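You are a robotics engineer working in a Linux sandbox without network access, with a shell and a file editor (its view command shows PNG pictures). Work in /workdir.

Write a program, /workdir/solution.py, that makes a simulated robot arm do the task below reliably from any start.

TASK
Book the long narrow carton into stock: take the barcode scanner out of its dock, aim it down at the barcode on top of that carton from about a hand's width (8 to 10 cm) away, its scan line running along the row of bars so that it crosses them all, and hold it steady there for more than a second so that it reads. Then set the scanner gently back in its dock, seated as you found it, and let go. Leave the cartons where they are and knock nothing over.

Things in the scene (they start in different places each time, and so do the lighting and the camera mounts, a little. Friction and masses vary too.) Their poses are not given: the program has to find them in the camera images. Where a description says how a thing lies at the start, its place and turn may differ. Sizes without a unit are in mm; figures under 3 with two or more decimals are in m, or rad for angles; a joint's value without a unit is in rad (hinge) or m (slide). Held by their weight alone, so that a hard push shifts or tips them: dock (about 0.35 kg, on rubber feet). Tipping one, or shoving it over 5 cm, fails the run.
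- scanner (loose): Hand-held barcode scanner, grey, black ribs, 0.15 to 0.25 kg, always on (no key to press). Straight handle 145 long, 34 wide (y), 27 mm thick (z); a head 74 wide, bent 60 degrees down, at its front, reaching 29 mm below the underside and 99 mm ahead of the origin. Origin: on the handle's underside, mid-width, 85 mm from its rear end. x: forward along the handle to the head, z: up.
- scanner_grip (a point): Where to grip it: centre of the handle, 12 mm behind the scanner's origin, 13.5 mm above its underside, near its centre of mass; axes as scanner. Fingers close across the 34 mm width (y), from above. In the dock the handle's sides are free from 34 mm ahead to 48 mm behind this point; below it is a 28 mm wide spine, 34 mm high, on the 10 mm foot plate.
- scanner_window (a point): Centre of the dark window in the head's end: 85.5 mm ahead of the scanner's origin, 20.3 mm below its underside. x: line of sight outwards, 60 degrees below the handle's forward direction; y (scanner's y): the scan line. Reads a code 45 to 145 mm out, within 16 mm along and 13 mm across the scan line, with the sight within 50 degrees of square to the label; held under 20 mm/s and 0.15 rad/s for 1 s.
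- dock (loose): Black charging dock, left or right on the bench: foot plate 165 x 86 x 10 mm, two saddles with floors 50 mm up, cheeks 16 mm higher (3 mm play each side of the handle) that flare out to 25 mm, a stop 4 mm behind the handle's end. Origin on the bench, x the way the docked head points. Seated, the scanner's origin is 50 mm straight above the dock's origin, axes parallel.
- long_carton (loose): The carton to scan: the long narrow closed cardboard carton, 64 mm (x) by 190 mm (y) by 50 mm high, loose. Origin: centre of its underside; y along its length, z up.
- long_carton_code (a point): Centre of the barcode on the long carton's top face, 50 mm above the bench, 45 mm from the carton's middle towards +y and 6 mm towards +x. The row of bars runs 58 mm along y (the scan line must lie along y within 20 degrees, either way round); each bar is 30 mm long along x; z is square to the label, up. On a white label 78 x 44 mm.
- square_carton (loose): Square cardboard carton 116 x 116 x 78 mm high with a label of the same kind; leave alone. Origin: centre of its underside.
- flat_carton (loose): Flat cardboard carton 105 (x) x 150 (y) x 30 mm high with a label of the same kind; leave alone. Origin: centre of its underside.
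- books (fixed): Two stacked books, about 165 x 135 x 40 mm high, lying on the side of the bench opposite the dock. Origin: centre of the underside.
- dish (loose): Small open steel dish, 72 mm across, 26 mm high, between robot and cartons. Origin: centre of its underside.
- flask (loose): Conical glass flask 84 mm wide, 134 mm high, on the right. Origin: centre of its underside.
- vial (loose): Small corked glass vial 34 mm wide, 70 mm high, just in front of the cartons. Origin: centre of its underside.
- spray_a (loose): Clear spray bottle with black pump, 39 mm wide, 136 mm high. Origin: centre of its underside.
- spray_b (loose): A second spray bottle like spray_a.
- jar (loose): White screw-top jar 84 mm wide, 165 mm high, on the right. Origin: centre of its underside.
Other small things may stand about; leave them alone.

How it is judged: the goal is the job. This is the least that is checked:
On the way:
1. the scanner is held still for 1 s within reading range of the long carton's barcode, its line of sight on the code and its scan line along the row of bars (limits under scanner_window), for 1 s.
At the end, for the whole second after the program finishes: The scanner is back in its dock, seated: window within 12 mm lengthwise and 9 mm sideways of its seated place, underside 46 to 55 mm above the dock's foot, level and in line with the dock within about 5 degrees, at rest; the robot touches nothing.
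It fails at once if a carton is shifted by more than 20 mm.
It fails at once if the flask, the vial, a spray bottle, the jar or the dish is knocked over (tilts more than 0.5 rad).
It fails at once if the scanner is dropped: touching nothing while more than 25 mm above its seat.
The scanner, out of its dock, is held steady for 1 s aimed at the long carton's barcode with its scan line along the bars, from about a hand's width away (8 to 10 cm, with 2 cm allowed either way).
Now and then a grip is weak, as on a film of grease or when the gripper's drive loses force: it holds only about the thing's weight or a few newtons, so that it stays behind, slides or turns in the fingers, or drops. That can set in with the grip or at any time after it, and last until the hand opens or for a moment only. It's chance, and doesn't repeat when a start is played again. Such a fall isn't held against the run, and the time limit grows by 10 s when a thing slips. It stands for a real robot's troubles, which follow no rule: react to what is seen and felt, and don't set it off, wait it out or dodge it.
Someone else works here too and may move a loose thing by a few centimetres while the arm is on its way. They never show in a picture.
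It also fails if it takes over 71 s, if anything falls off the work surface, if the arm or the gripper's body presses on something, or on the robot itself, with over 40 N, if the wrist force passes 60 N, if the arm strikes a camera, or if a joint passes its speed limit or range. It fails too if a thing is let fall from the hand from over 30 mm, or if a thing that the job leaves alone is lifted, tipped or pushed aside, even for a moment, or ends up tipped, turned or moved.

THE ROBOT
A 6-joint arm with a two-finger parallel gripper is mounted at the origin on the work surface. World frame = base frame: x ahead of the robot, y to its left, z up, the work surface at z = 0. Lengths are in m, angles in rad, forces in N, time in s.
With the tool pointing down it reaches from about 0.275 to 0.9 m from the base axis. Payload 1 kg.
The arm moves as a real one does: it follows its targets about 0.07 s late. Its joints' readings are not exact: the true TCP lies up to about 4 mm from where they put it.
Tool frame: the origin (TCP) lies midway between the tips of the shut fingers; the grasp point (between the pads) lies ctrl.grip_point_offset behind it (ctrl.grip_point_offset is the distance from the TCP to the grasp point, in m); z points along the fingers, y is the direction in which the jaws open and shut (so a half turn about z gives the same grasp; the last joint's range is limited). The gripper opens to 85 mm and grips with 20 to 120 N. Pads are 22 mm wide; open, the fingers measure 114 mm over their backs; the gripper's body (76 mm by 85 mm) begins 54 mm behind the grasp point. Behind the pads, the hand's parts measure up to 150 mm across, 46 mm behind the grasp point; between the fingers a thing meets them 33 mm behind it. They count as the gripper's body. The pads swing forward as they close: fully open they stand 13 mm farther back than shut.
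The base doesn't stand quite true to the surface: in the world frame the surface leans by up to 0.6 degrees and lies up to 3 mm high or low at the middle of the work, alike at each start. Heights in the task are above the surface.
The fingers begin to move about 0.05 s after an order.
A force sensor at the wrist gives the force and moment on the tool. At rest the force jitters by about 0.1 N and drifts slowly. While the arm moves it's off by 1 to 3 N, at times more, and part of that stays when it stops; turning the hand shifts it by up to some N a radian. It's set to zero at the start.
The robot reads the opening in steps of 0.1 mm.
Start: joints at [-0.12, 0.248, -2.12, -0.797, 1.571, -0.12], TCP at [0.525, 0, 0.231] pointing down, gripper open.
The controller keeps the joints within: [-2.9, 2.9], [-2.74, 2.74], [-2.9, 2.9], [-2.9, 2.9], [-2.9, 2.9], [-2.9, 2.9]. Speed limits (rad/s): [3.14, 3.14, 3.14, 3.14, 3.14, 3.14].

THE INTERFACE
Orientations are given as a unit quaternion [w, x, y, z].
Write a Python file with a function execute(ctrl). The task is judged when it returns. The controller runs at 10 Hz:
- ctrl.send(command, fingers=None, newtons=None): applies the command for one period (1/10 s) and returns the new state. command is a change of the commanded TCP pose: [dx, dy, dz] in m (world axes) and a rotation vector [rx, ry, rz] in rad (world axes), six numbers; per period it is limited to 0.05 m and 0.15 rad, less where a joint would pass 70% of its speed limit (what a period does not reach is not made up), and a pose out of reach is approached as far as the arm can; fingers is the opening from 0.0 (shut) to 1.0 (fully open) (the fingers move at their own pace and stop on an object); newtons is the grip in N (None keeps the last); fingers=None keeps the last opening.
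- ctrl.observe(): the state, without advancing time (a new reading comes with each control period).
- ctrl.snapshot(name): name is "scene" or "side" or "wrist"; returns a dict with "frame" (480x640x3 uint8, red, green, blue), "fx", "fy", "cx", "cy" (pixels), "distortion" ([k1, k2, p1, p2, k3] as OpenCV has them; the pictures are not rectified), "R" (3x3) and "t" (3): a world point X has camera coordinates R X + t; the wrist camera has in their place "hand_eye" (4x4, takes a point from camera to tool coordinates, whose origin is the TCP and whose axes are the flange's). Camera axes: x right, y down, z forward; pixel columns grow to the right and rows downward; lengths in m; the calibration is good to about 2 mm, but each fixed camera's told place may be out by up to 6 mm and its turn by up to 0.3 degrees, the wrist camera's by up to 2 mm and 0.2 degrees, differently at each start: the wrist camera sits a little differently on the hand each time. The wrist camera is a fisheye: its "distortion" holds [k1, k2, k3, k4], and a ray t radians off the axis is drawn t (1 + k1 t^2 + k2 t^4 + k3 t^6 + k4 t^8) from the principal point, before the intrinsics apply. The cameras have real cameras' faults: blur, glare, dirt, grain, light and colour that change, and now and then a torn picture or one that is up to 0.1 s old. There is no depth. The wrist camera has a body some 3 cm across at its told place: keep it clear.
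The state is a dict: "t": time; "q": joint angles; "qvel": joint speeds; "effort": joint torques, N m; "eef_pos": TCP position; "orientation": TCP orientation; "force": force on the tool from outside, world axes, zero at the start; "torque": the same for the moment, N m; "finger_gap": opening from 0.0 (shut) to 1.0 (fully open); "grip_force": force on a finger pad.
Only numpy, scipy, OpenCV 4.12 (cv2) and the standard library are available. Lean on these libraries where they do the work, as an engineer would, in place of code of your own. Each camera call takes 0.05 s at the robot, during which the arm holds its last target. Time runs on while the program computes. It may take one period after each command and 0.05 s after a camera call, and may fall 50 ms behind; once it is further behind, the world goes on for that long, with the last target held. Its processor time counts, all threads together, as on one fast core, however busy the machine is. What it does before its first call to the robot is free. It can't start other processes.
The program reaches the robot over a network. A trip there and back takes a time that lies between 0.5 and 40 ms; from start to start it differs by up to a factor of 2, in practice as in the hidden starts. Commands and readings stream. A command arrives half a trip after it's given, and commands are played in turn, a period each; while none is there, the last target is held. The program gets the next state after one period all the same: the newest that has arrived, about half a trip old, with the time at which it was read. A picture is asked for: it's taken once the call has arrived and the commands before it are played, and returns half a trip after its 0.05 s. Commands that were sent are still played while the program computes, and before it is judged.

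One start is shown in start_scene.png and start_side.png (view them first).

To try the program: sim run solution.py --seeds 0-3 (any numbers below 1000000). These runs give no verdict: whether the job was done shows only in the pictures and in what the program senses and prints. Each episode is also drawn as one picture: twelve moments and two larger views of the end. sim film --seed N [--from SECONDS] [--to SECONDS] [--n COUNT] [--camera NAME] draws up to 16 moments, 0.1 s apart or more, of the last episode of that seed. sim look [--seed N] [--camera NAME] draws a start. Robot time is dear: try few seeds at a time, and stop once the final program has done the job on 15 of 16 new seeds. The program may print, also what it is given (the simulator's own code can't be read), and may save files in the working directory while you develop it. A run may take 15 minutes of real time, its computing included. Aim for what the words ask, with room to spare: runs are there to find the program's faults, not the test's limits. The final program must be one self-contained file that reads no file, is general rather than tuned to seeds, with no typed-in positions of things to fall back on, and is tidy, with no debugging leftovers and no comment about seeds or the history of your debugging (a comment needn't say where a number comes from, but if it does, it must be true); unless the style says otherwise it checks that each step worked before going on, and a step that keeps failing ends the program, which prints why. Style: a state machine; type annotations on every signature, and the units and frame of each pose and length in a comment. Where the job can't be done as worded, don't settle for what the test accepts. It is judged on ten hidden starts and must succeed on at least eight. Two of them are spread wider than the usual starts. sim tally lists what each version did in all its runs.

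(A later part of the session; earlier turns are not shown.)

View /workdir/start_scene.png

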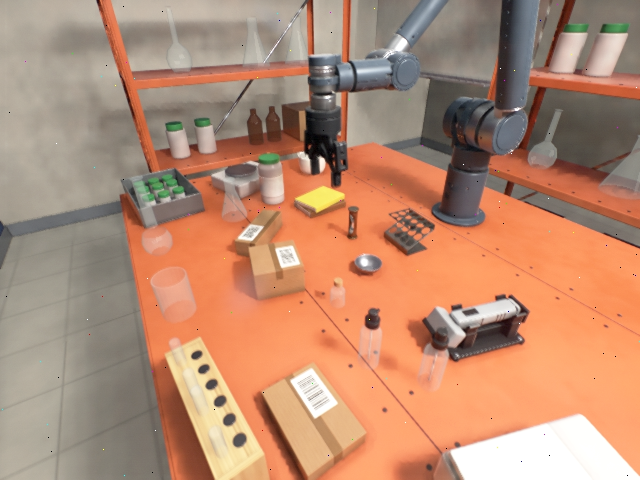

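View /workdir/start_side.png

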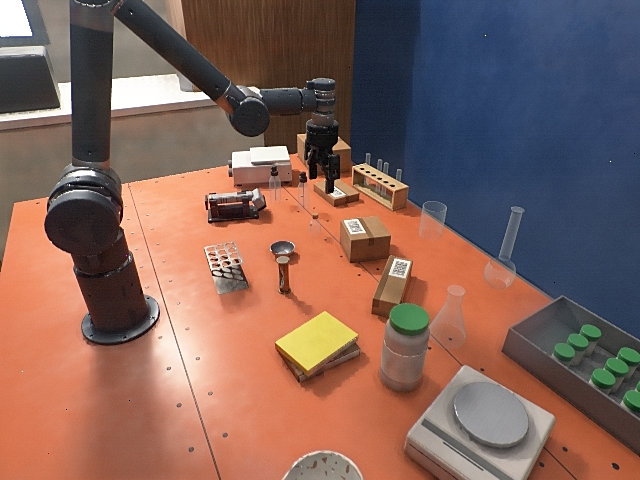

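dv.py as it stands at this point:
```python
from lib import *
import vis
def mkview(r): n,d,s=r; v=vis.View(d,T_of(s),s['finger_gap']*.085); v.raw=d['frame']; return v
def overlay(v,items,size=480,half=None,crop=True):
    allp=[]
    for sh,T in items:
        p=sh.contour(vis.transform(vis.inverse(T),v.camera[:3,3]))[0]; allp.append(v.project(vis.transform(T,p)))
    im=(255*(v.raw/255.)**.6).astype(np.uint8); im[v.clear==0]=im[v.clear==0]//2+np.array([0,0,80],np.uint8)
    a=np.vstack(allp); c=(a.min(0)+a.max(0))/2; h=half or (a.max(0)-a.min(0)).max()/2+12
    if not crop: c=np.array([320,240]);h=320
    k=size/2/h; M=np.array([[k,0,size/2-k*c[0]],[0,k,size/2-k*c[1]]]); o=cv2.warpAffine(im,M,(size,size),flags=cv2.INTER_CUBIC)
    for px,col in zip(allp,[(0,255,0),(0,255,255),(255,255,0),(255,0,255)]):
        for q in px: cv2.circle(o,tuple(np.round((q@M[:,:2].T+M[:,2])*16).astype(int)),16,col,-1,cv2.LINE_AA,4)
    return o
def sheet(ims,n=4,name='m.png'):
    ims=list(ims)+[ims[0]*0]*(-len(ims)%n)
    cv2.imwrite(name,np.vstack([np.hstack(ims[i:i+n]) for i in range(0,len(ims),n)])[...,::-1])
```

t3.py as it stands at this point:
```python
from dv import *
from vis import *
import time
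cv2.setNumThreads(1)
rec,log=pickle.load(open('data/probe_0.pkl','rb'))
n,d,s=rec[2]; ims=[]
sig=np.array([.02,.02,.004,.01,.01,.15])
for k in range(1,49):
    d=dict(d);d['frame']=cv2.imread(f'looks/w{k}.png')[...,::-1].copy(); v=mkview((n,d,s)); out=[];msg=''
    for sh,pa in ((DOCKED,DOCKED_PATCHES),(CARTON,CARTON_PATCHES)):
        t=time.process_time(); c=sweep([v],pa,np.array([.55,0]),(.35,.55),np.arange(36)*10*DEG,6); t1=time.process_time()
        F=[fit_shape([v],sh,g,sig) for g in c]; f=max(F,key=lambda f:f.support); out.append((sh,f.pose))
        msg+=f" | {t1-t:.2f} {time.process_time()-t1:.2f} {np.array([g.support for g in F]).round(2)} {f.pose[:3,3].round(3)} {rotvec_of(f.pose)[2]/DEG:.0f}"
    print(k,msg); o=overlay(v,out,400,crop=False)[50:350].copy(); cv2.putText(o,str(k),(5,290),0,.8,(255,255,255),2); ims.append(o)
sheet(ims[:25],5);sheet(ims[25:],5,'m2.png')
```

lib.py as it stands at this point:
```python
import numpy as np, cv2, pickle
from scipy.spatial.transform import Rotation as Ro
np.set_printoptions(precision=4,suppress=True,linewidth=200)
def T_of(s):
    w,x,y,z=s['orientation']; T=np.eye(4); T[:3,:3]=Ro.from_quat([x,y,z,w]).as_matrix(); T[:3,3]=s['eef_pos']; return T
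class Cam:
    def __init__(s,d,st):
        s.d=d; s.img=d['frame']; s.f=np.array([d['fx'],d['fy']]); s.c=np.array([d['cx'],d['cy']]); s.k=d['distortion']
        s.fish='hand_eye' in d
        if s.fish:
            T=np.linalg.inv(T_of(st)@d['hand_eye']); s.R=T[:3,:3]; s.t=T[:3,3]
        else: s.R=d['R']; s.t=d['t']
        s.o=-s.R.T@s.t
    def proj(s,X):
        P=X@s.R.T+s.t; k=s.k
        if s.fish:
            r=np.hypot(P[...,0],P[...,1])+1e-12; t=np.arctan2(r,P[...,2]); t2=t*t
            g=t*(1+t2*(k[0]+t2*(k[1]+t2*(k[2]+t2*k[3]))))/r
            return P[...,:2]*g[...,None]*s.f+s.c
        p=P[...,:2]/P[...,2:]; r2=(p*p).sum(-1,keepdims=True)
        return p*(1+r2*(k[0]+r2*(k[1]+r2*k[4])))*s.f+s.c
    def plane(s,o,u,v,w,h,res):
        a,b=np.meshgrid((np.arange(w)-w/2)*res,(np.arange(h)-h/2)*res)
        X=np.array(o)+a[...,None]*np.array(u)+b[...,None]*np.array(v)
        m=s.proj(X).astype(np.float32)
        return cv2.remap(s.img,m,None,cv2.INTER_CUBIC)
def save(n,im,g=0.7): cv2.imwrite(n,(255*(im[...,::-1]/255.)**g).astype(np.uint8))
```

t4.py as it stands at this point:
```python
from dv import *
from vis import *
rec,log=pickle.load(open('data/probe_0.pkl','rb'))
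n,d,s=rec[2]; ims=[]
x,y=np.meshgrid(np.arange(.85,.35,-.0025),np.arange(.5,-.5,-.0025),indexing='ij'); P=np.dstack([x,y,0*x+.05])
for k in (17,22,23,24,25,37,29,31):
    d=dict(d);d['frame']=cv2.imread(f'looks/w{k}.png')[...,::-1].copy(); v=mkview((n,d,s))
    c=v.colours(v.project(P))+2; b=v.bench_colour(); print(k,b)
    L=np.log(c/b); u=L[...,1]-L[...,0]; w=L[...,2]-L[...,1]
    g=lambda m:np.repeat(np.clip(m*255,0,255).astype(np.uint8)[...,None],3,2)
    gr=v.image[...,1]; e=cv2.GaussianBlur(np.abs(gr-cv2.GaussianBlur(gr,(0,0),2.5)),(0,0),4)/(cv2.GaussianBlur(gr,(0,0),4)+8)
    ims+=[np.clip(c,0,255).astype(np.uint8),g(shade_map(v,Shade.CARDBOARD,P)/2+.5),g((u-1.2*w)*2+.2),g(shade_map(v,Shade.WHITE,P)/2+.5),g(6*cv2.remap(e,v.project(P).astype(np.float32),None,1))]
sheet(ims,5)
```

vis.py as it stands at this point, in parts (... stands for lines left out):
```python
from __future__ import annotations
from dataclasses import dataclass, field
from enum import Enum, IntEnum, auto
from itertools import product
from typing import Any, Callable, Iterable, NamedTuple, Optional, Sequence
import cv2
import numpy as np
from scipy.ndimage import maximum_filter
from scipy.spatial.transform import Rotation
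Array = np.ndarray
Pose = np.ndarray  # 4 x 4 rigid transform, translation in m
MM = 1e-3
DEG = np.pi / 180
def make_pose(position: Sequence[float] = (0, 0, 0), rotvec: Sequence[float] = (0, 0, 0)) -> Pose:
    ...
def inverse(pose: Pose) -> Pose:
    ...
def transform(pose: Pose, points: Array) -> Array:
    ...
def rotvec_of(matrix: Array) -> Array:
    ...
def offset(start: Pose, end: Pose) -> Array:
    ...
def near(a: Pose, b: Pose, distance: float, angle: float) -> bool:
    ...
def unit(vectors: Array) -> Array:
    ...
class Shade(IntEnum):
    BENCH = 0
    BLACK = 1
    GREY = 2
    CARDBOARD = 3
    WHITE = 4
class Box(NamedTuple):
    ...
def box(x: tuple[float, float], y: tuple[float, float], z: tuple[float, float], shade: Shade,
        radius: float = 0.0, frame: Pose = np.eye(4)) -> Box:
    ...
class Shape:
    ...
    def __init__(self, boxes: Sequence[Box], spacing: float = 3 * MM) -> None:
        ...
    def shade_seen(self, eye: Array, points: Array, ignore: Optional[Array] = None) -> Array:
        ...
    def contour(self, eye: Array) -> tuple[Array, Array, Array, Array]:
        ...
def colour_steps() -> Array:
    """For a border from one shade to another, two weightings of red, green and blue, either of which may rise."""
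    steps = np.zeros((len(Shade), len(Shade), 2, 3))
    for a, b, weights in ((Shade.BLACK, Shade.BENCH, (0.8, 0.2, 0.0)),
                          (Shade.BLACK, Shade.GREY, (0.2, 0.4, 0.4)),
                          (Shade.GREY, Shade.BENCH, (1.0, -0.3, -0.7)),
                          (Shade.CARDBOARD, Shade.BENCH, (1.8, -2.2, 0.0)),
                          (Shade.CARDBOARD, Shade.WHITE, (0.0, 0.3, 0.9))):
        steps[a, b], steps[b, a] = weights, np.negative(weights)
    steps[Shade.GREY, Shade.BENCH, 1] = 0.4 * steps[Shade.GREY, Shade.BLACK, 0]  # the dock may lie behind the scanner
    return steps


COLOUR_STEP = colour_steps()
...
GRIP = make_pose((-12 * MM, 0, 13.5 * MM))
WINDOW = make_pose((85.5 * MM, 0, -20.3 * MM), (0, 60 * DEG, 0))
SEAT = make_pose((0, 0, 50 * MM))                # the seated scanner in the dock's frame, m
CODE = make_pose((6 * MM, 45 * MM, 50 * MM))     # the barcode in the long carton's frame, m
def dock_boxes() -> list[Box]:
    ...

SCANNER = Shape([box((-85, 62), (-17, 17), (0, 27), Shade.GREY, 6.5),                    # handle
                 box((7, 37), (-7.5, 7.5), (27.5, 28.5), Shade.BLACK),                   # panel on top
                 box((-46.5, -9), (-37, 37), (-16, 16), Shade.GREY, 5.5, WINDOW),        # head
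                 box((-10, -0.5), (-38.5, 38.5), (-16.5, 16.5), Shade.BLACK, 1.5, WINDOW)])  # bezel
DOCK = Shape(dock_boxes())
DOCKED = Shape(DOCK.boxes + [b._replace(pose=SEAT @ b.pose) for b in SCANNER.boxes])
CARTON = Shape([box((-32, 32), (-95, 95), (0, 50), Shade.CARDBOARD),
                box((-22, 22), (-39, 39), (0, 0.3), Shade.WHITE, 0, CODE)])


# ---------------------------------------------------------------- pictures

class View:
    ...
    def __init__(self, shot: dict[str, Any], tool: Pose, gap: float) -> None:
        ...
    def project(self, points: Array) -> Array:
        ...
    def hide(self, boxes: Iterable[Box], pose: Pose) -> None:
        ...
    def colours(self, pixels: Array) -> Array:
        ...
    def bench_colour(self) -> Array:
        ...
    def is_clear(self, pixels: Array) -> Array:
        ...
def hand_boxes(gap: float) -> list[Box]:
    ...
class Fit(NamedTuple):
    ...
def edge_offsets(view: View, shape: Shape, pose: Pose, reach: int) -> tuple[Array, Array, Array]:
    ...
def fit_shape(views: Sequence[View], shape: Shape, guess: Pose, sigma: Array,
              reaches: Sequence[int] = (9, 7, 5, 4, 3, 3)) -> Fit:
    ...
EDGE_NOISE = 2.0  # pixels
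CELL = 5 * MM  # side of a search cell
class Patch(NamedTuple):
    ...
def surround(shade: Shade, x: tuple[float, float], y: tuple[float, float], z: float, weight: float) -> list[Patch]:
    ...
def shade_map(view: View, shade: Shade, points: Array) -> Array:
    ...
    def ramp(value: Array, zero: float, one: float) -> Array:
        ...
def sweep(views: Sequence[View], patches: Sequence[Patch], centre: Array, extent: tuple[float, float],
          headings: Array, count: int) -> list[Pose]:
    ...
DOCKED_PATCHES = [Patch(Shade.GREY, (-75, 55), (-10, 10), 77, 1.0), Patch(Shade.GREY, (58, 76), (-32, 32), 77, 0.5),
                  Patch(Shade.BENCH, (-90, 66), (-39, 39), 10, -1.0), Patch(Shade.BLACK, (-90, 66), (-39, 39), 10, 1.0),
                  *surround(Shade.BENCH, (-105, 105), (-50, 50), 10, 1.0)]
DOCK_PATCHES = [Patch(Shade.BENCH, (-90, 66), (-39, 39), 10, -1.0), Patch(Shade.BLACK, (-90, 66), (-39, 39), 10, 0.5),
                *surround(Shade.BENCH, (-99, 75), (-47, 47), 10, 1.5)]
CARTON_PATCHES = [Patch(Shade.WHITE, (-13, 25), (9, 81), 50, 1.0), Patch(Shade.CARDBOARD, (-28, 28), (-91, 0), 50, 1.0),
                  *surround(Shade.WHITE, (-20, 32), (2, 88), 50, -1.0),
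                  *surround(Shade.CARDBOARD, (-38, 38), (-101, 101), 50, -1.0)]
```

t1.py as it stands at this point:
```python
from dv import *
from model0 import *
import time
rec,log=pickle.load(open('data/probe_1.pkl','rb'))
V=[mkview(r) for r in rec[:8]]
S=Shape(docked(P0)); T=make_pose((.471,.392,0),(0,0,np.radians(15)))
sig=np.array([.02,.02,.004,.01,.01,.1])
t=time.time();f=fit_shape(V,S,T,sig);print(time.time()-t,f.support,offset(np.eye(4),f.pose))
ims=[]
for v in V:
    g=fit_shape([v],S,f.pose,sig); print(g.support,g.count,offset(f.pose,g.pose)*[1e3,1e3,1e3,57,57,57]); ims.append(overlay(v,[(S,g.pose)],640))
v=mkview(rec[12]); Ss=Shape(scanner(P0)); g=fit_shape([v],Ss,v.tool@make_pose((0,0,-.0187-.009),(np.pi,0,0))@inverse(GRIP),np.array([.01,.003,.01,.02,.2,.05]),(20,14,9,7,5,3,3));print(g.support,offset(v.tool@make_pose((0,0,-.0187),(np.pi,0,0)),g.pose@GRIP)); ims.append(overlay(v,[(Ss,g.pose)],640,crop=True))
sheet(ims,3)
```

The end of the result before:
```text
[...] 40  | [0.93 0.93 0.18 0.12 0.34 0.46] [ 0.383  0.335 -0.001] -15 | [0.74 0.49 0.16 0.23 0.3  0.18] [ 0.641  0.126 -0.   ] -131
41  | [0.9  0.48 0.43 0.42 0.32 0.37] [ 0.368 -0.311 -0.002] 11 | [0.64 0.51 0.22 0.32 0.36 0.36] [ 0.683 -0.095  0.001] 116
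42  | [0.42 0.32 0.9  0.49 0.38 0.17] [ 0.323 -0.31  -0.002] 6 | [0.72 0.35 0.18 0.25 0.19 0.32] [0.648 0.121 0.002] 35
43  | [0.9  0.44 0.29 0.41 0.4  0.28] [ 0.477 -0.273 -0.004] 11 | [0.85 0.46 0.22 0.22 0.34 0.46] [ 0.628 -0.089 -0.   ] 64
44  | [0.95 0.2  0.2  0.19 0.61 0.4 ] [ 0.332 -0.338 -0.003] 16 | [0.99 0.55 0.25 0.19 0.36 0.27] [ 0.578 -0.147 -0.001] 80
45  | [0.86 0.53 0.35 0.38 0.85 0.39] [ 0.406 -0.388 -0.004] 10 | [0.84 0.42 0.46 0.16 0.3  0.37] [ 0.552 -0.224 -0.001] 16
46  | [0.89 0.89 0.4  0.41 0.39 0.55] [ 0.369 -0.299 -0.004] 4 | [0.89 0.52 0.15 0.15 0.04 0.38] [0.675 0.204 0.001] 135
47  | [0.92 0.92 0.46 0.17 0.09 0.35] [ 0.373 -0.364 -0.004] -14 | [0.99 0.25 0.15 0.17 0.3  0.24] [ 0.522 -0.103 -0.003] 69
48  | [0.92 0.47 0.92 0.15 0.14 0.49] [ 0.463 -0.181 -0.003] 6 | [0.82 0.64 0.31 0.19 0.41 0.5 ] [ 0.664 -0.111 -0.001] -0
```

```bash
cd /workdir; cat > t5.py <<'E'
from dv import *
from vis import *
rec,log=pickle.load(open('data/probe_0.pkl','rb'))
n,d,s=rec[2]; ims=[]
sig=np.array([.02,.02,.004,.01,.01,.15])
for k in (2,7,23,30,41,48,16,25,29,42,36,40):
    d=dict(d);d['frame']=cv2.imread(f'looks/w{k}.png')[...,::-1].copy(); v=mkview((n,d,s))
    c=sweep([v],CARTON_PATCHES,np.array([.55,0]),(.35,.55),np.arange(36)*10*DEG,6)
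    f=max([fit_shape([v],CARTON,g,sig) for g in c],key=lambda f:f.support)
    o=overlay(v,[(CARTON,f.pose)]); 
    p=CARTON.contour(transform(inverse(f.pose),v.camera[:3,3]))[0]; px=v.project(transform(f.pose,p)); dd,st,_=edge_offsets(v,CARTON,f.pose,3)
    c=(px.min(0)+px.max(0))/2;h=(px.max(0)-px.min(0)).max()/2+12
    for q,a,b in zip(px,dd,st):
        if b<.5 or abs(a)>1.5: cv2.circle(o,tuple(((q-c)*240/h+240).astype(int)),3,(255,0,0) if b<.5 else (0,0,255),1)
    ims.append(o)
sheet(ims,4)
E
python3 t5.py
```

View /workdir/m.png

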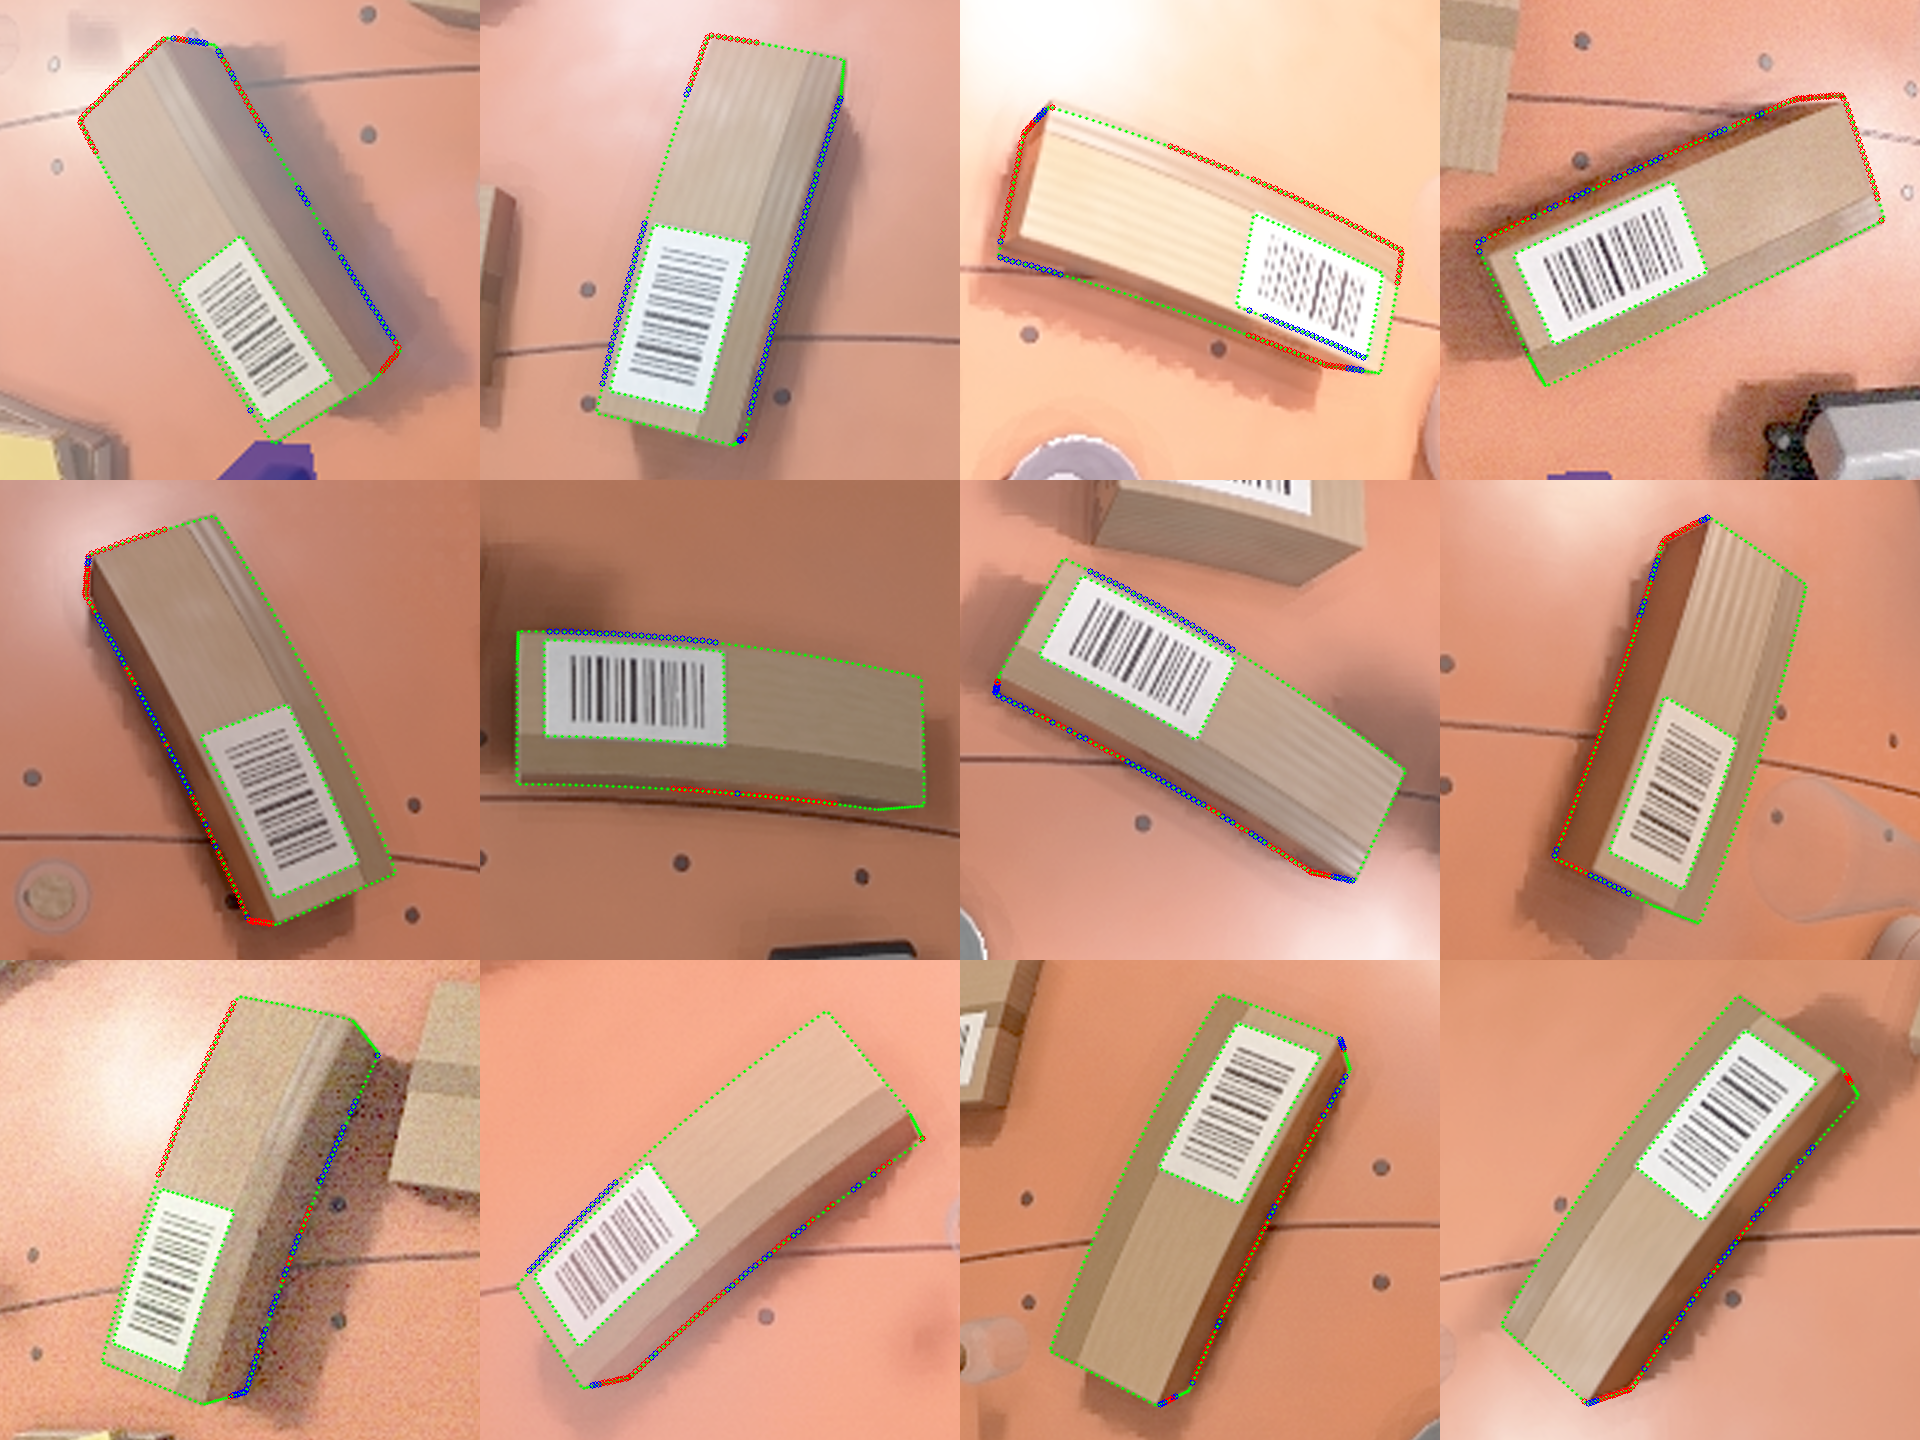

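```bash
cd /workdir; python3 - <<'E'
s=open('vis.py').read()
s=s.replace("(-95, 95), (0, 50), Shade.CARDBOARD","(-95, 95), (49.5, 50), Shade.CARDBOARD")
s=s.replace("    return steps\n","    steps[Shade.CARDBOARD, Shade.BENCH, 1] = (0.2, 0.1, 0.2)  # glare on the bench\n    return steps\n")
open('vis.py','w').write(s)
E
python3 t3.py | cut -d'|' -f1,3 | cut -c1-60
cat > ctl.py <<'E'


# ---------------------------------------------------------------- arm

PERIOD = 0.1          # s
FULL_GAP = 0.085      # m
JOINT_RANGE = 2.75    # rad, kept inside the controller's range
JOINT_STEP = 0.14     # rad per period, 45 % of the speed limit
# Arm geometry, m: shoulder height, links, sideways offset of the wrist, wrist centre to TCP.
SHOULDER, UPPER_ARM, FOREARM, WRIST_LINK, WRIST_OFFSET, TOOL_LENGTH = 0.29574, 0.4142, 0.33456, 0.18585, 0.06291, 0.22677
TOOL_AT_ZERO = np.array([[0, -1, 0], [0, 0, -1], [1, 0, 0]], float)  # tool axes in the world with all joints at 0
POINT_DOWN = make_pose(rotvec=(np.pi, 0, 0))  # tool axes in a frame whose z is up and whose x is the heading


class Trouble(Exception):
    """A step did not work."""


class Lost(Trouble):
    """The scanner is no longer between the fingers."""


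def joints_for(tool: Pose) -> Optional[Array]:
    """Joint angles (rad, elbow up) for a TCP pose in the world; None if it is not comfortably in reach."""
    wrist = tool[:3, 3] - TOOL_LENGTH * tool[:3, 2]
    radius = np.hypot(wrist[0], wrist[1])
    if radius < 0.2:
        return None
    base = np.arctan2(wrist[1], wrist[0]) - np.arcsin(WRIST_OFFSET / radius)
    local = make_pose(rotvec=(0, 0, -base))[:3, :3] @ tool[:3, :3] @ TOOL_AT_ZERO.T
    pitch, bend, roll = Rotation.from_matrix(local).as_euler("YZY")
    out = np.sqrt(radius ** 2 - WRIST_OFFSET ** 2) - WRIST_LINK * np.sin(pitch)
    up = wrist[2] - WRIST_LINK * np.cos(pitch) - SHOULDER
    cosine = (out ** 2 + up ** 2 - UPPER_ARM ** 2 - FOREARM ** 2) / (2 * UPPER_ARM * FOREARM)
    if cosine > np.cos(0.4) or abs(bend - np.pi / 2) > 1.15:
        return None
    elbow = np.arccos(max(cosine, -1))
    shoulder = np.arctan2(out, up) - np.arctan2(FOREARM * np.sin(elbow), UPPER_ARM + FOREARM * np.cos(elbow))
    joints = np.array([base, shoulder, -elbow, pitch - shoulder - elbow, bend, -roll])
    return joints if np.abs(joints).max() <= JOINT_RANGE else None


def between(start: Pose, end: Pose, share: float) -> Pose:
    gap = offset(start, end) * share
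    return start @ make_pose(gap[:3], gap[3:])


def joint_travel(start: Pose, end: Pose) -> Optional[float]:
    """Fastest joint's rate (rad per whole path) on the straight path between TCP poses; None if it is not passable."""
    path = [joints_for(between(start, end, share)) for share in np.linspace(0, 1, 13)[1:]]
    if any(joints is None for joints in path):
        return None
    travel = float(np.abs(np.diff(path, axis=0)).max()) * 12
    return travel if travel < 12 else None


def shifted(pose: Pose, shift: Sequence[float]) -> Pose:
    """A world pose moved along the world axes, m."""
    return make_pose(shift) @ pose


def at_height(pose: Pose, z: float) -> Pose:
    """A world pose moved straight up or down to height z, m."""
    return shifted(pose, (0, 0, z - pose[2, 3]))


class Arm:
    """Straight-line motion that watches the grip and the wrist force."""

    def __init__(self, ctrl: Any) -> None:
        self.ctrl = ctrl
        self.state = ctrl.observe()
        self.holding = False
        self.target = self.pose  # commanded TCP pose in the world
        self.wait(3)
        self.settle()

    @property
    def pose(self) -> Pose:
        """Measured TCP pose in the world."""
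        pose = make_pose(self.state["eef_pos"])
        pose[:3, :3] = Rotation.from_quat(self.state["orientation"], scalar_first=True).as_matrix()
        return pose

    @property
    def gap(self) -> float:
        """Finger opening, m."""
        return self.state["finger_gap"] * FULL_GAP

    def step(self, target: Pose, fingers: Optional[float] = None, newtons: Optional[float] = None) -> None:
        """Command a nearby TCP pose (world) for one period."""
        change = np.r_[target[:3, 3] - self.target[:3, 3], rotvec_of(target @ inverse(self.target))]
        self.state = self.ctrl.send(change, fingers=fingers, newtons=newtons)
        self.target = target
        if self.holding and self.gap < 0.02:
            self.holding = False
            raise Lost("the scanner slipped out of the fingers")

    def wait(self, periods: int) -> None:
        for _ in range(periods):
            self.step(self.target)

    def settle(self) -> None:
        """Wait until the arm stands still, then take its reading as the commanded pose."""
        still = 0
        for _ in range(12):
            before = self.pose
            self.wait(1)
            still = still + 1 if near(before, self.pose, 0.4 * MM, 0.003) else 0
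            if still == 2:
                break
        if not near(self.target, self.pose, 1.2 * MM, 0.005):
            self.target = self.pose

    def move(self, goal: Pose, speed: float = 0.35, force_limit: float = 20.0) -> None:
        """Go straight to a TCP pose (world) at a peak speed (m/s); stop if the force changes by force_limit (N)."""
        start, rest = self.target, self.state["force"].copy()
        travel = joint_travel(start, goal)
        if travel is None:
            raise Trouble(f"no way to {goal[:3, 3].round(3)} within the arm's reach")
        gap = offset(start, goal)
        distance, angle = np.linalg.norm(gap[:3]), np.linalg.norm(gap[3:])
        periods = max(np.pi / 2 * max(distance / (speed * PERIOD), angle / 0.13, travel / JOINT_STEP),
                      2 + 20 * np.sqrt(distance))
        for share in 0.5 - 0.5 * np.cos(np.linspace(0, np.pi, int(periods) + 2)[1:]):
            previous = self.target
            self.step(between(start, goal, share))
            if np.linalg.norm(self.state["force"] - rest) > force_limit:
                self.step(previous)
                self.step(between(start, goal, max(0.0, share - 0.01 / max(distance, 0.01))))
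                raise Trouble("the hand met something on its way")

    def press_down(self, floor: float, speed: float, force: float) -> bool:
        """Lower the TCP at speed (m/s) to height floor (world, m); True once it is pushed up with force (N)."""
        rest = self.rest_force()
        while self.target[2, 3] > floor:
            self.step(shifted(self.target, (0, 0, -speed * PERIOD)))
            if self.state["force"][2] - rest[2] > force:
                self.step(at_height(self.target, self.pose[2, 3]))
                return True
        return False

    def rest_force(self) -> Array:
        """Wrist force (world, N) averaged over a short stop."""
        readings = []
        for _ in range(2):
            self.wait(1)
            readings.append(self.state["force"])
        return np.mean(readings, axis=0)

    def set_fingers(self, gap: float, newtons: Optional[float] = None) -> None:
        """Order an opening (m) and wait until the fingers stop."""
        self.step(self.target, gap / FULL_GAP, newtons)
        for _ in range(15):
            before = self.gap
            self.wait(1)
            if abs(self.gap - before) < 0.3 * MM:
                break

    def look(self) -> View:
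        """A wrist picture taken at rest."""
        self.settle()
        shot = self.ctrl.snapshot("wrist")
        return View(shot, self.pose, self.gap)


# ---------------------------------------------------------------- the job

CARRY_HEIGHT = 0.225   # TCP, world, m: a held scanner passes over the tallest thing on the bench
READ_DISTANCE = 0.09   # window to barcode, m
READ_PERIODS = 18
OPEN_GAP = 0.062       # m
GRIP_FORCE = 60.0      # N
MAX_FAILURES = 4       # of any one step
# TCP positions (world, m) from which the bench is surveyed, in turn.
SURVEY_POINTS = ((0.42, 0.0, 0.36), (0.42, 0.22, 0.32), (0.42, -0.22, 0.32), (0.6, 0.0, 0.34))
WORKSPACE = (np.array([0.53, 0.0]), (0.3, 0.52))  # centre and half sizes of the searched area, world x, y, m
# How far things may be from a guess, along (m) and about (rad) their own axes.
ON_BENCH = np.array([0.02, 0.02, 0.003, 0.006, 0.006, 0.15])
IN_SEAT = np.array([0.004, 0.002, 0.001, 0.005, 0.005, 0.02])
IN_HAND = np.array([0.01, 0.001, 0.006, 0.005, 0.1, 0.005])


class State(Enum):
    SURVEY = auto()
    APPROACH = auto()
    GRASP = auto()
    LIFT = auto()
    AIM = auto()
    READ = auto()
    RETURN = auto()
    SEAT = auto()
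    RELEASE = auto()
    RECOVER = auto()
    DONE = auto()


class Thing(NamedTuple):
    name: str
    shape: Shape
    patches: list[Patch]
    support: float  # least contour support at which it counts as seen


SEATED_SCANNER = Thing("docked scanner", DOCKED, DOCKED_PATCHES, 0.6)
EMPTY_DOCK = Thing("dock", DOCK, DOCK_PATCHES, 0.6)
LONG_CARTON = Thing("long carton", CARTON, CARTON_PATCHES, 0.6)


def heading_of(pose: Pose) -> float:
    return float(np.arctan2(pose[1, 0], pose[0, 0]))


def best_fit(views: Sequence[View], shape: Shape, guesses: Iterable[Pose], sigma: Array) -> Fit:
    return max((fit_shape(views, shape, guess, sigma) for guess in guesses), key=lambda fit: fit.support)


def find(views: Sequence[View], thing: Thing) -> Optional[Pose]:
    """World pose of a thing anywhere in the workspace."""
    guesses = sweep(views, thing.patches, *WORKSPACE, np.arange(0, 360, 10) * DEG, 10)
    fit = best_fit(views, thing.shape, guesses, ON_BENCH)
    print("  find", thing.name, round(fit.support, 2), fit.count, offset(np.eye(4), fit.pose).round(3))  # DBG
    return fit.pose if fit.support >= thing.support else None


def track(view: View, thing: Thing, last: Pose) -> Pose:
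    """World pose of a thing last seen at a world pose, even if it has been pushed aside since."""
    fit = fit_shape([view], thing.shape, last, ON_BENCH)
    if fit.support < 0.75:
        headings = heading_of(last) + np.arange(-40, 41, 8) * DEG
        guesses = [at_height(g, last[2, 3]) for g in sweep([view], thing.patches, last[:2, 3], (0.08, 0.08), headings, 5)]
        other = best_fit([view], thing.shape, guesses, ON_BENCH)
        fit = other if other.support > fit.support + 0.05 else fit
    print("  track", thing.name, round(fit.support, 2), fit.count, (offset(last, fit.pose) * [1e3, 1e3, 1e3, 57, 57, 57]).round(1))  # DBG
    if fit.support < thing.support:
        raise Trouble(f"the {thing.name} is not in sight")
    return fit.pose


class Job:
    """The state machine: each state's method does one step, checks it and names the next state."""

    def __init__(self, ctrl: Any) -> None:
        self.arm = Arm(ctrl)
        # The tool in the scanner's frame for a perfect grip; nearly shut, the pads stand 2 mm back.
        self.grasp = GRIP @ POINT_DOWN @ make_pose((0, 0, ctrl.grip_point_offset - 2 * MM))
        self.held = inverse(self.grasp)  # scanner in the tool frame
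        self.dock = self.carton = self.scanner = np.eye(4)  # world poses, set by the survey
        self.surveys = 0
        self.scanned = False

    def run(self) -> None:
        steps: dict[State, tuple[Callable[[], State], State]] = {  # the step, and where to go on if it fails
            State.SURVEY: (self.survey, State.SURVEY),
            State.APPROACH: (self.approach, State.SURVEY),
            State.GRASP: (self.take_hold, State.APPROACH),
            State.LIFT: (self.lift, State.RETURN),
            State.AIM: (self.aim, State.AIM),
            State.READ: (self.read, State.AIM),
            State.RETURN: (self.come_back, State.RETURN),
            State.SEAT: (self.seat, State.RETURN),
            State.RELEASE: (self.release, State.APPROACH),
            State.RECOVER: (self.recover, State.RECOVER),
        }
        failures = dict.fromkeys(State, 0)
        state = State.SURVEY
        while state is not State.DONE:
            step, fallback = steps[state]
            print(f"{self.arm.state['t']:.1f} {state.name}")  # DBG
            try:
                state = step()
            except Trouble as trouble:
                print(f"{self.arm.state['t']:.1f} s, {state.name}: {trouble}")
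                failures[state] += 1
                if failures[state] >= MAX_FAILURES:
                    print(f"Giving up: {state.name} failed {MAX_FAILURES} times.")
                    return
                state = State.RECOVER if isinstance(trouble, Lost) else fallback
        print(f"Done after {self.arm.state['t']:.1f} s: barcode scanned, scanner seated.")

    # Helpers

    def travel(self, goal: Pose) -> None:
        """Go to a TCP pose (world), crossing the bench only at carrying height or above."""
        here = self.arm.target
        if np.linalg.norm(goal[:2, 3] - here[:2, 3]) > 0.03:
            if here[2, 3] < CARRY_HEIGHT - 0.005:
                self.arm.move(at_height(here, CARRY_HEIGHT))
            if goal[2, 3] < CARRY_HEIGHT - 0.005:
                self.arm.move(at_height(goal, CARRY_HEIGHT))
        self.arm.move(goal)

    def look_holding(self) -> View:
        """Measure how the scanner lies in the hand; return the picture with the scanner masked out."""
        view = self.arm.look()
        expected = view.tool @ self.held
        fit = fit_shape([view], SCANNER, expected, IN_HAND)
        if fit.support < 0.7:
            guesses = [expected @ GRIP @ make_pose((x * MM, 0, z * MM), (0, pitch * DEG, 0)) @ inverse(GRIP)
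                       for x, z, pitch in product((-10, 0, 10), (0, -10), range(-48, 49, 8))]
            other = best_fit([view], SCANNER, guesses, IN_HAND)
            fit = other if other.support > fit.support + 0.08 else fit
        print("  held", round(fit.support, 2), fit.count, (offset(view.tool @ inverse(self.grasp) @ GRIP, fit.pose @ GRIP) * [1e3, 1e3, 1e3, 57, 57, 57]).round(1), self.arm.state["grip_force"], self.arm.state["force"].round(1))  # DBG
        if fit.support < 0.35:
            raise Trouble("the scanner cannot be made out in the hand")
        self.held = inverse(view.tool) @ fit.pose
        view.hide(SCANNER.boxes, fit.pose)
        return view

    def reading_pose(self) -> Pose:
        """TCP pose (world) that aims the held scanner at the code, as squarely and handily as the arm can."""
        options = []
        for side, lean in product((0, np.pi), np.arange(0, 31, 10) * DEG):
            window = (self.carton @ CODE @ make_pose(rotvec=(0, 0, side)) @ make_pose(rotvec=(0, np.pi / 2 - lean, 0))
                      @ make_pose((-READ_DISTANCE, 0, 0)))
            tool = window @ inverse(self.held @ WINDOW)
            above = shifted(tool, (0, 0, 0.06))
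            travel = joint_travel(at_height(self.arm.target, max(self.arm.target[2, 3], CARRY_HEIGHT)), above)
            if travel is not None and joint_travel(above, tool) is not None:
                options.append((travel + 6 * lean, tool))
        if not options:
            raise Trouble("the barcode is out of reach")
        return min(options, key=lambda option: option[0])[1]

    def aiming_error(self, view: View) -> Array:
        """The code in the window's frame (m) less the reading distance, and the scan line's angle to the bars' row (rad)."""
        code = inverse(view.tool @ self.held @ WINDOW) @ self.carton @ CODE
        return np.r_[code[:3, 3] - (READ_DISTANCE, 0, 0), np.arccos(min(abs(code[1, 1]), 1.0))]

    def seating_pose(self) -> Pose:
        """TCP pose (world) that seats the held scanner, 1 mm clear of its usual place towards the front."""
        return self.dock @ SEAT @ make_pose((MM, 0, 0)) @ inverse(self.held)

    def look_at_docked(self) -> None:
        """Update the world poses of the dock and of the scanner lying in it."""
        view = self.arm.look()
        self.dock = track(view, SEATED_SCANNER, self.dock)
        self.scanner = self.dock @ SEAT

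    # States

    def survey(self) -> State:
        """Find the docked scanner and the long carton in two views of the bench."""
        views = [self.arm.look()]
        self.travel(make_pose(SURVEY_POINTS[self.surveys % len(SURVEY_POINTS)]) @ POINT_DOWN)
        self.surveys += 1
        views.append(self.arm.look())
        dock, carton = find(views, SEATED_SCANNER), find(views, LONG_CARTON)
        if dock is None or carton is None:
            raise Trouble(f"the {'docked scanner' if dock is None else 'long carton'} was not found")
        self.dock, self.carton = dock, carton
        return State.APPROACH

    def approach(self) -> State:
        """Bring the open fingers around the handle, looking again at each stage."""
        self.arm.step(self.arm.target, OPEN_GAP / FULL_GAP)
        self.travel(at_height(self.dock @ SEAT @ make_pose((-0.02, 0, 0)) @ self.grasp, CARRY_HEIGHT))
        self.look_at_docked()
        for _ in range(3):
            aimed_at = self.scanner
            self.arm.move(shifted(aimed_at @ self.grasp, (0, 0, 0.055)))
            self.look_at_docked()
            if near(aimed_at, self.scanner, 5 * MM, 3 * DEG):
                return State.GRASP
        raise Trouble("the scanner does not stay in one place")

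    def take_hold(self) -> State:
        aimed_at = self.scanner
        self.arm.move(aimed_at @ self.grasp, 0.12, force_limit=8.0)
        self.look_at_docked()
        if not near(aimed_at, self.scanner, 4 * MM, 3 * DEG):
            raise Trouble("the scanner has moved")
        self.arm.set_fingers(0.0, GRIP_FORCE)
        if abs(self.arm.gap - 0.034) > 4 * MM:
            raise Trouble(f"the fingers closed to {self.arm.gap / MM:.0f} mm, not on the handle")
        self.held = inverse(self.arm.pose) @ self.scanner
        self.arm.holding = True
        return State.LIFT

    def lift(self) -> State:
        """Lift the scanner just clear of the dock and check that it came along."""
        gripped = self.held
        self.arm.move(shifted(self.arm.target, (0, 0, 0.03)), 0.08)
        self.look_holding()
        if not near(gripped, self.held, 5 * MM, 5 * DEG):
            raise Trouble("the scanner shifted in the fingers")
        return State.RETURN if self.scanned else State.AIM

    def aim(self) -> State:
        """Carry the scanner over the code, look at the carton afresh, and come down to reading distance."""
        self.travel(shifted(self.reading_pose(), (0, 0, 0.06)))
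        self.carton = track(self.look_holding(), LONG_CARTON, self.carton)
        self.arm.move(self.reading_pose(), 0.15)
        return State.READ

    def read(self) -> State:
        """Hold still; the read counts only if pictures before and after show the scanner on the code."""
        for _ in range(4):
            for periods in (0, READ_PERIODS):
                self.arm.wait(periods)
                view = self.look_holding()
                self.carton = track(view, LONG_CARTON, self.carton)
                error = self.aiming_error(view)
                print("  aim", (error * [1e3, 1e3, 1e3, 57]).round(1), self.arm.state["q"].round(2))  # DBG
                if np.any(np.abs(error) > (6 * MM, 5 * MM, 5 * MM, 5 * DEG)):
                    self.arm.move(self.reading_pose(), 0.1)
                    break
            else:
                self.scanned = True
                return State.RETURN
        raise Trouble("the scanner does not stay on the code")

    def come_back(self) -> State:
        """Look at the empty dock from beside it, where the scanner does not hide it."""
        if self.arm.target[2, 3] < CARRY_HEIGHT + 0.02:
            self.arm.move(at_height(self.arm.target, min(self.arm.target[2, 3] + 0.06, 0.27) if self.arm.target[2, 3] > 0.17 else CARRY_HEIGHT))
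        side = 0.1 if self.dock[1, 3] < 0 else -0.13
        self.travel(at_height(self.dock @ SEAT @ make_pose((-0.02, side, 0)) @ self.grasp, CARRY_HEIGHT))
        self.dock = track(self.look_holding(), EMPTY_DOCK, self.dock)
        return State.SEAT

    def seat(self) -> State:
        """Lower the scanner between the cheeks until the saddles carry it."""
        self.travel(shifted(self.seating_pose(), (0, 0, 0.04)))
        view = self.look_holding()
        fit = fit_shape([view], DOCK, self.dock, ON_BENCH)
        print("  lastlook", round(fit.support, 2), fit.count, (offset(self.dock, fit.pose) * [1e3, 1e3, 1e3, 57, 57, 57]).round(1))  # DBG
        goal = self.seating_pose()
        self.arm.move(shifted(goal, (0, 0, 0.03)))
        if not self.arm.press_down(goal[2, 3] + 7 * MM, 0.025, 3.5):
            if not self.arm.press_down(goal[2, 3] - 8 * MM, 0.01, 3.0):
                raise Trouble("the saddles were not felt")
        print("  seat dz", (self.arm.pose[2, 3] - goal[2, 3]) / MM, self.arm.state["force"].round(1))  # DBG
        if self.arm.pose[2, 3] - goal[2, 3] > 5 * MM:
            raise Trouble("the scanner caught on the dock")
        return State.RELEASE

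    def release(self) -> State:
        """Let go, withdraw, and check that the scanner lies seated."""
        self.arm.holding = False
        self.arm.set_fingers(OPEN_GAP)
        self.arm.move(shifted(self.arm.target, (0, 0, 0.08)), 0.15)
        self.look_at_docked()
        return State.DONE if self.scanned else State.APPROACH

    def recover(self) -> State:
        self.arm.set_fingers(OPEN_GAP)
        self.arm.move(at_height(self.arm.target, 0.3))
        self.arm.look()
        return State.DONE


def execute(ctrl: Any) -> None:
    Job(ctrl).run()
E
cat > rec.py <<'E'


class _Rec:
    def __init__(s,c): s.c=c; s.grip_point_offset=c.grip_point_offset; s.rec=[]; s.log=[]; s.st=c.observe()
    def observe(s): return s.c.observe()
    def send(s,*a,**k): s.st=s.c.send(*a,**k); s.log.append(s.st); return s.st
    def snapshot(s,n): d=s.c.snapshot(n); s.rec.append((n,d,s.st)); return d
_execute=execute
def execute(ctrl):
    import pickle,os
    r=_Rec(ctrl)
    k=len(os.listdir('data')); 
    import random; name='data/run_%03d_%04d.pkl'%(k,int(1e4*abs(r.c.snapshot('wrist')['hand_eye'][1,3]*100)%1e4)); print(name)
    try: _execute(r)
    finally: pickle.dump((r.rec,r.log),open(name,'wb'))
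E
cat vis.py ctl.py > full.py; cat full.py rec.py > dev.py
python3 -c "
from full import *
import lib,pickle
L=pickle.load(open('data/probe_1.pkl','rb'))[1]
print(max(np.abs(j-s['q']).max() for s in L for j in [joints_for(lib.T_of(s))] if j is not None))"
```

```text
1  | 0.07 0.03 [0.93 0.47 0.36 0.39 0.33 0.53] [0.591 0.089 
2  | 0.07 0.03 [0.38 0.86 0.24 0.46 0.28 0.22] [ 0.547  0.16
3  | 0.07 0.03 [0.98 0.43 0.2  0.22 0.1  0.31] [ 0.584 -0.06
4  | 0.07 0.03 [0.8  0.38 0.14 0.24 0.37 0.43] [ 0.662 -0.13
5  | 0.07 0.03 [0.94 0.41 0.42 0.21 0.39 0.42] [ 0.636 -0.21
6  | 0.07 0.03 [0.92 0.4  0.45 0.27 0.19 0.42] [0.7   0.167 
7  | 0.07 0.03 [0.44 0.87 0.2  0.3  0.2  0.18] [ 0.67   0.02
8  | 0.07 0.03 [0.86 0.52 0.41 0.53 0.2  0.37] [0.709 0.058 
9  | 0.07 0.03 [0.92 0.44 0.18 0.24 0.33 0.22] [0.687 0.067 
10  | 0.07 0.03 [0.8  0.36 0.43 0.19 0.21 0.28] [0.629 0.211
11  | 0.06 0.03 [0.81 0.41 0.21 0.21 0.22 0.28] [ 0.606  0.2
12  | 0.07 0.03 [0.92 0.55 0.57 0.22 0.44 0.37] [ 0.654 -0.0
13  | 0.07 0.03 [0.91 0.43 0.22 0.33 0.22 0.18] [ 0.557 -0.0
14  | 0.06 0.03 [0.92 0.43 0.29 0.45 0.22 0.19] [ 0.561 -0.0
15  | 0.07 0.03 [0.93 0.93 0.28 0.41 0.45 0.28] [0.652 0.061
16  | 0.06 0.03 [0.95 0.41 0.22 0.31 0.25 0.36] [ 0.642 -0.1
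17  | 0.06 0.03 [0.92 0.37 0.45 0.25 0.55 0.33] [ 0.649 -0.1
18  | 0.06 0.03 [0.96 0.43 0.25 0.39 0.34 0.37] [0.595 0.152
19  | 0.07 0.03 [0.98 0.41 0.25 0.21 0.19 0.31] [0.603 0.229
20  | 0.06 0.03 [0.89 0.4  0.34 0.31 0.21 0.34] [0.612 0.097
21  | 0.06 0.03 [0.85 0.42 0.22 0.28 0.31 0.22] [0.562 0.054
22  | 0.07 0.03 [0.96 0.39 0.27 0.18 0.29 0.26] [ 0.584  0.1
23  | 0.06 0.03 [0.65 0.35 0.2  0.2  0.36 0.16] [ 0.642 -0.1
24  | 0.07 0.03 [0.9  0.9  0.26 0.18 0.32 0.2 ] [ 0.672 -0.1
25  | 0.06 0.03 [0.91 0.49 0.35 0.44 0.16 0.28] [ 0.637 -0.2
26  | 0.07 0.03 [0.89 0.4  0.31 0.26 0.21 0.22] [0.632 0.12 
27  | 0.06 0.03 [0.86 0.37 0.35 0.21 0.3  0.25] [ 0.559  0.1
28  | 0.07 0.03 [0.85 0.35 0.29 0.39 0.25 0.3 ] [0.555 0.018
29  | 0.07 0.03 [0.91 0.45 0.34 0.33 0.17 0.3 ] [0.657 0.149
30  | 0.07 0.03 [0.88 0.43 0.39 0.5  0.19 0.25] [ 0.562 -0.1
31  | 0.07 0.03 [0.93 0.38 0.45 0.41 0.21 0.33] [ 0.628 -0.2
32  | 0.07 0.03 [0.85 0.4  0.44 0.29 0.24 0.53] [ 0.609 -0.1
33  | 0.07 0.03 [0.94 0.45 0.3  0.23 0.59 0.5 ] [ 0.664 -0.1
34  | 0.07 0.03 [0.91 0.35 0.27 0.37 0.33 0.2 ] [0.555 0.219
35  | 0.07 0.03 [0.89 0.39 0.16 0.12 0.36 0.35] [0.641 0.298
36  | 0.07 0.03 [0.91 0.48 0.36 0.2  0.32 0.2 ] [0.638 0.09 
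37  | 0.07 0.03 [0.92 0.51 0.17 0.29 0.19 0.27] [0.701 0.092
38  | 0.07 0.03 [0.94 0.44 0.22 0.31 0.41 0.26] [ 0.634 -0.0
39  | 0.07 0.03 [0.98 0.41 0.28 0.26 0.09 0.28] [0.649 0.292
40  | 0.08 0.04 [0.91 0.41 0.38 0.29 0.3  0.35] [ 0.642  0.1
41  | 0.07 0.04 [0.91 0.46 0.25 0.35 0.44 0.42] [ 0.683 -0.0
42  | 0.08 0.04 [0.94 0.39 0.3  0.25 0.24 0.5 ] [0.648 0.122
43  | 0.07 0.03 [0.91 0.46 0.25 0.19 0.32 0.39] [ 0.628 -0.0
44  | 0.07 0.03 [0.88 0.43 0.22 0.24 0.39 0.31] [ 0.578 -0.1
45  | 0.07 0.03 [0.84 0.47 0.41 0.17 0.25 0.37] [ 0.551 -0.2
46  | 0.07 0.03 [0.91 0.43 0.18 0.17 0.04 0.36] [0.674 0.203
47  | 0.07 0.03 [0.86 0.43 0.13 0.24 0.26 0.24] [ 0.522 -0.1
48  | 0.07 0.04 [0.87 0.87 0.32 0.23 0.45 0.56] [ 0.663 -0.1
2.0239365738916604e-13
```

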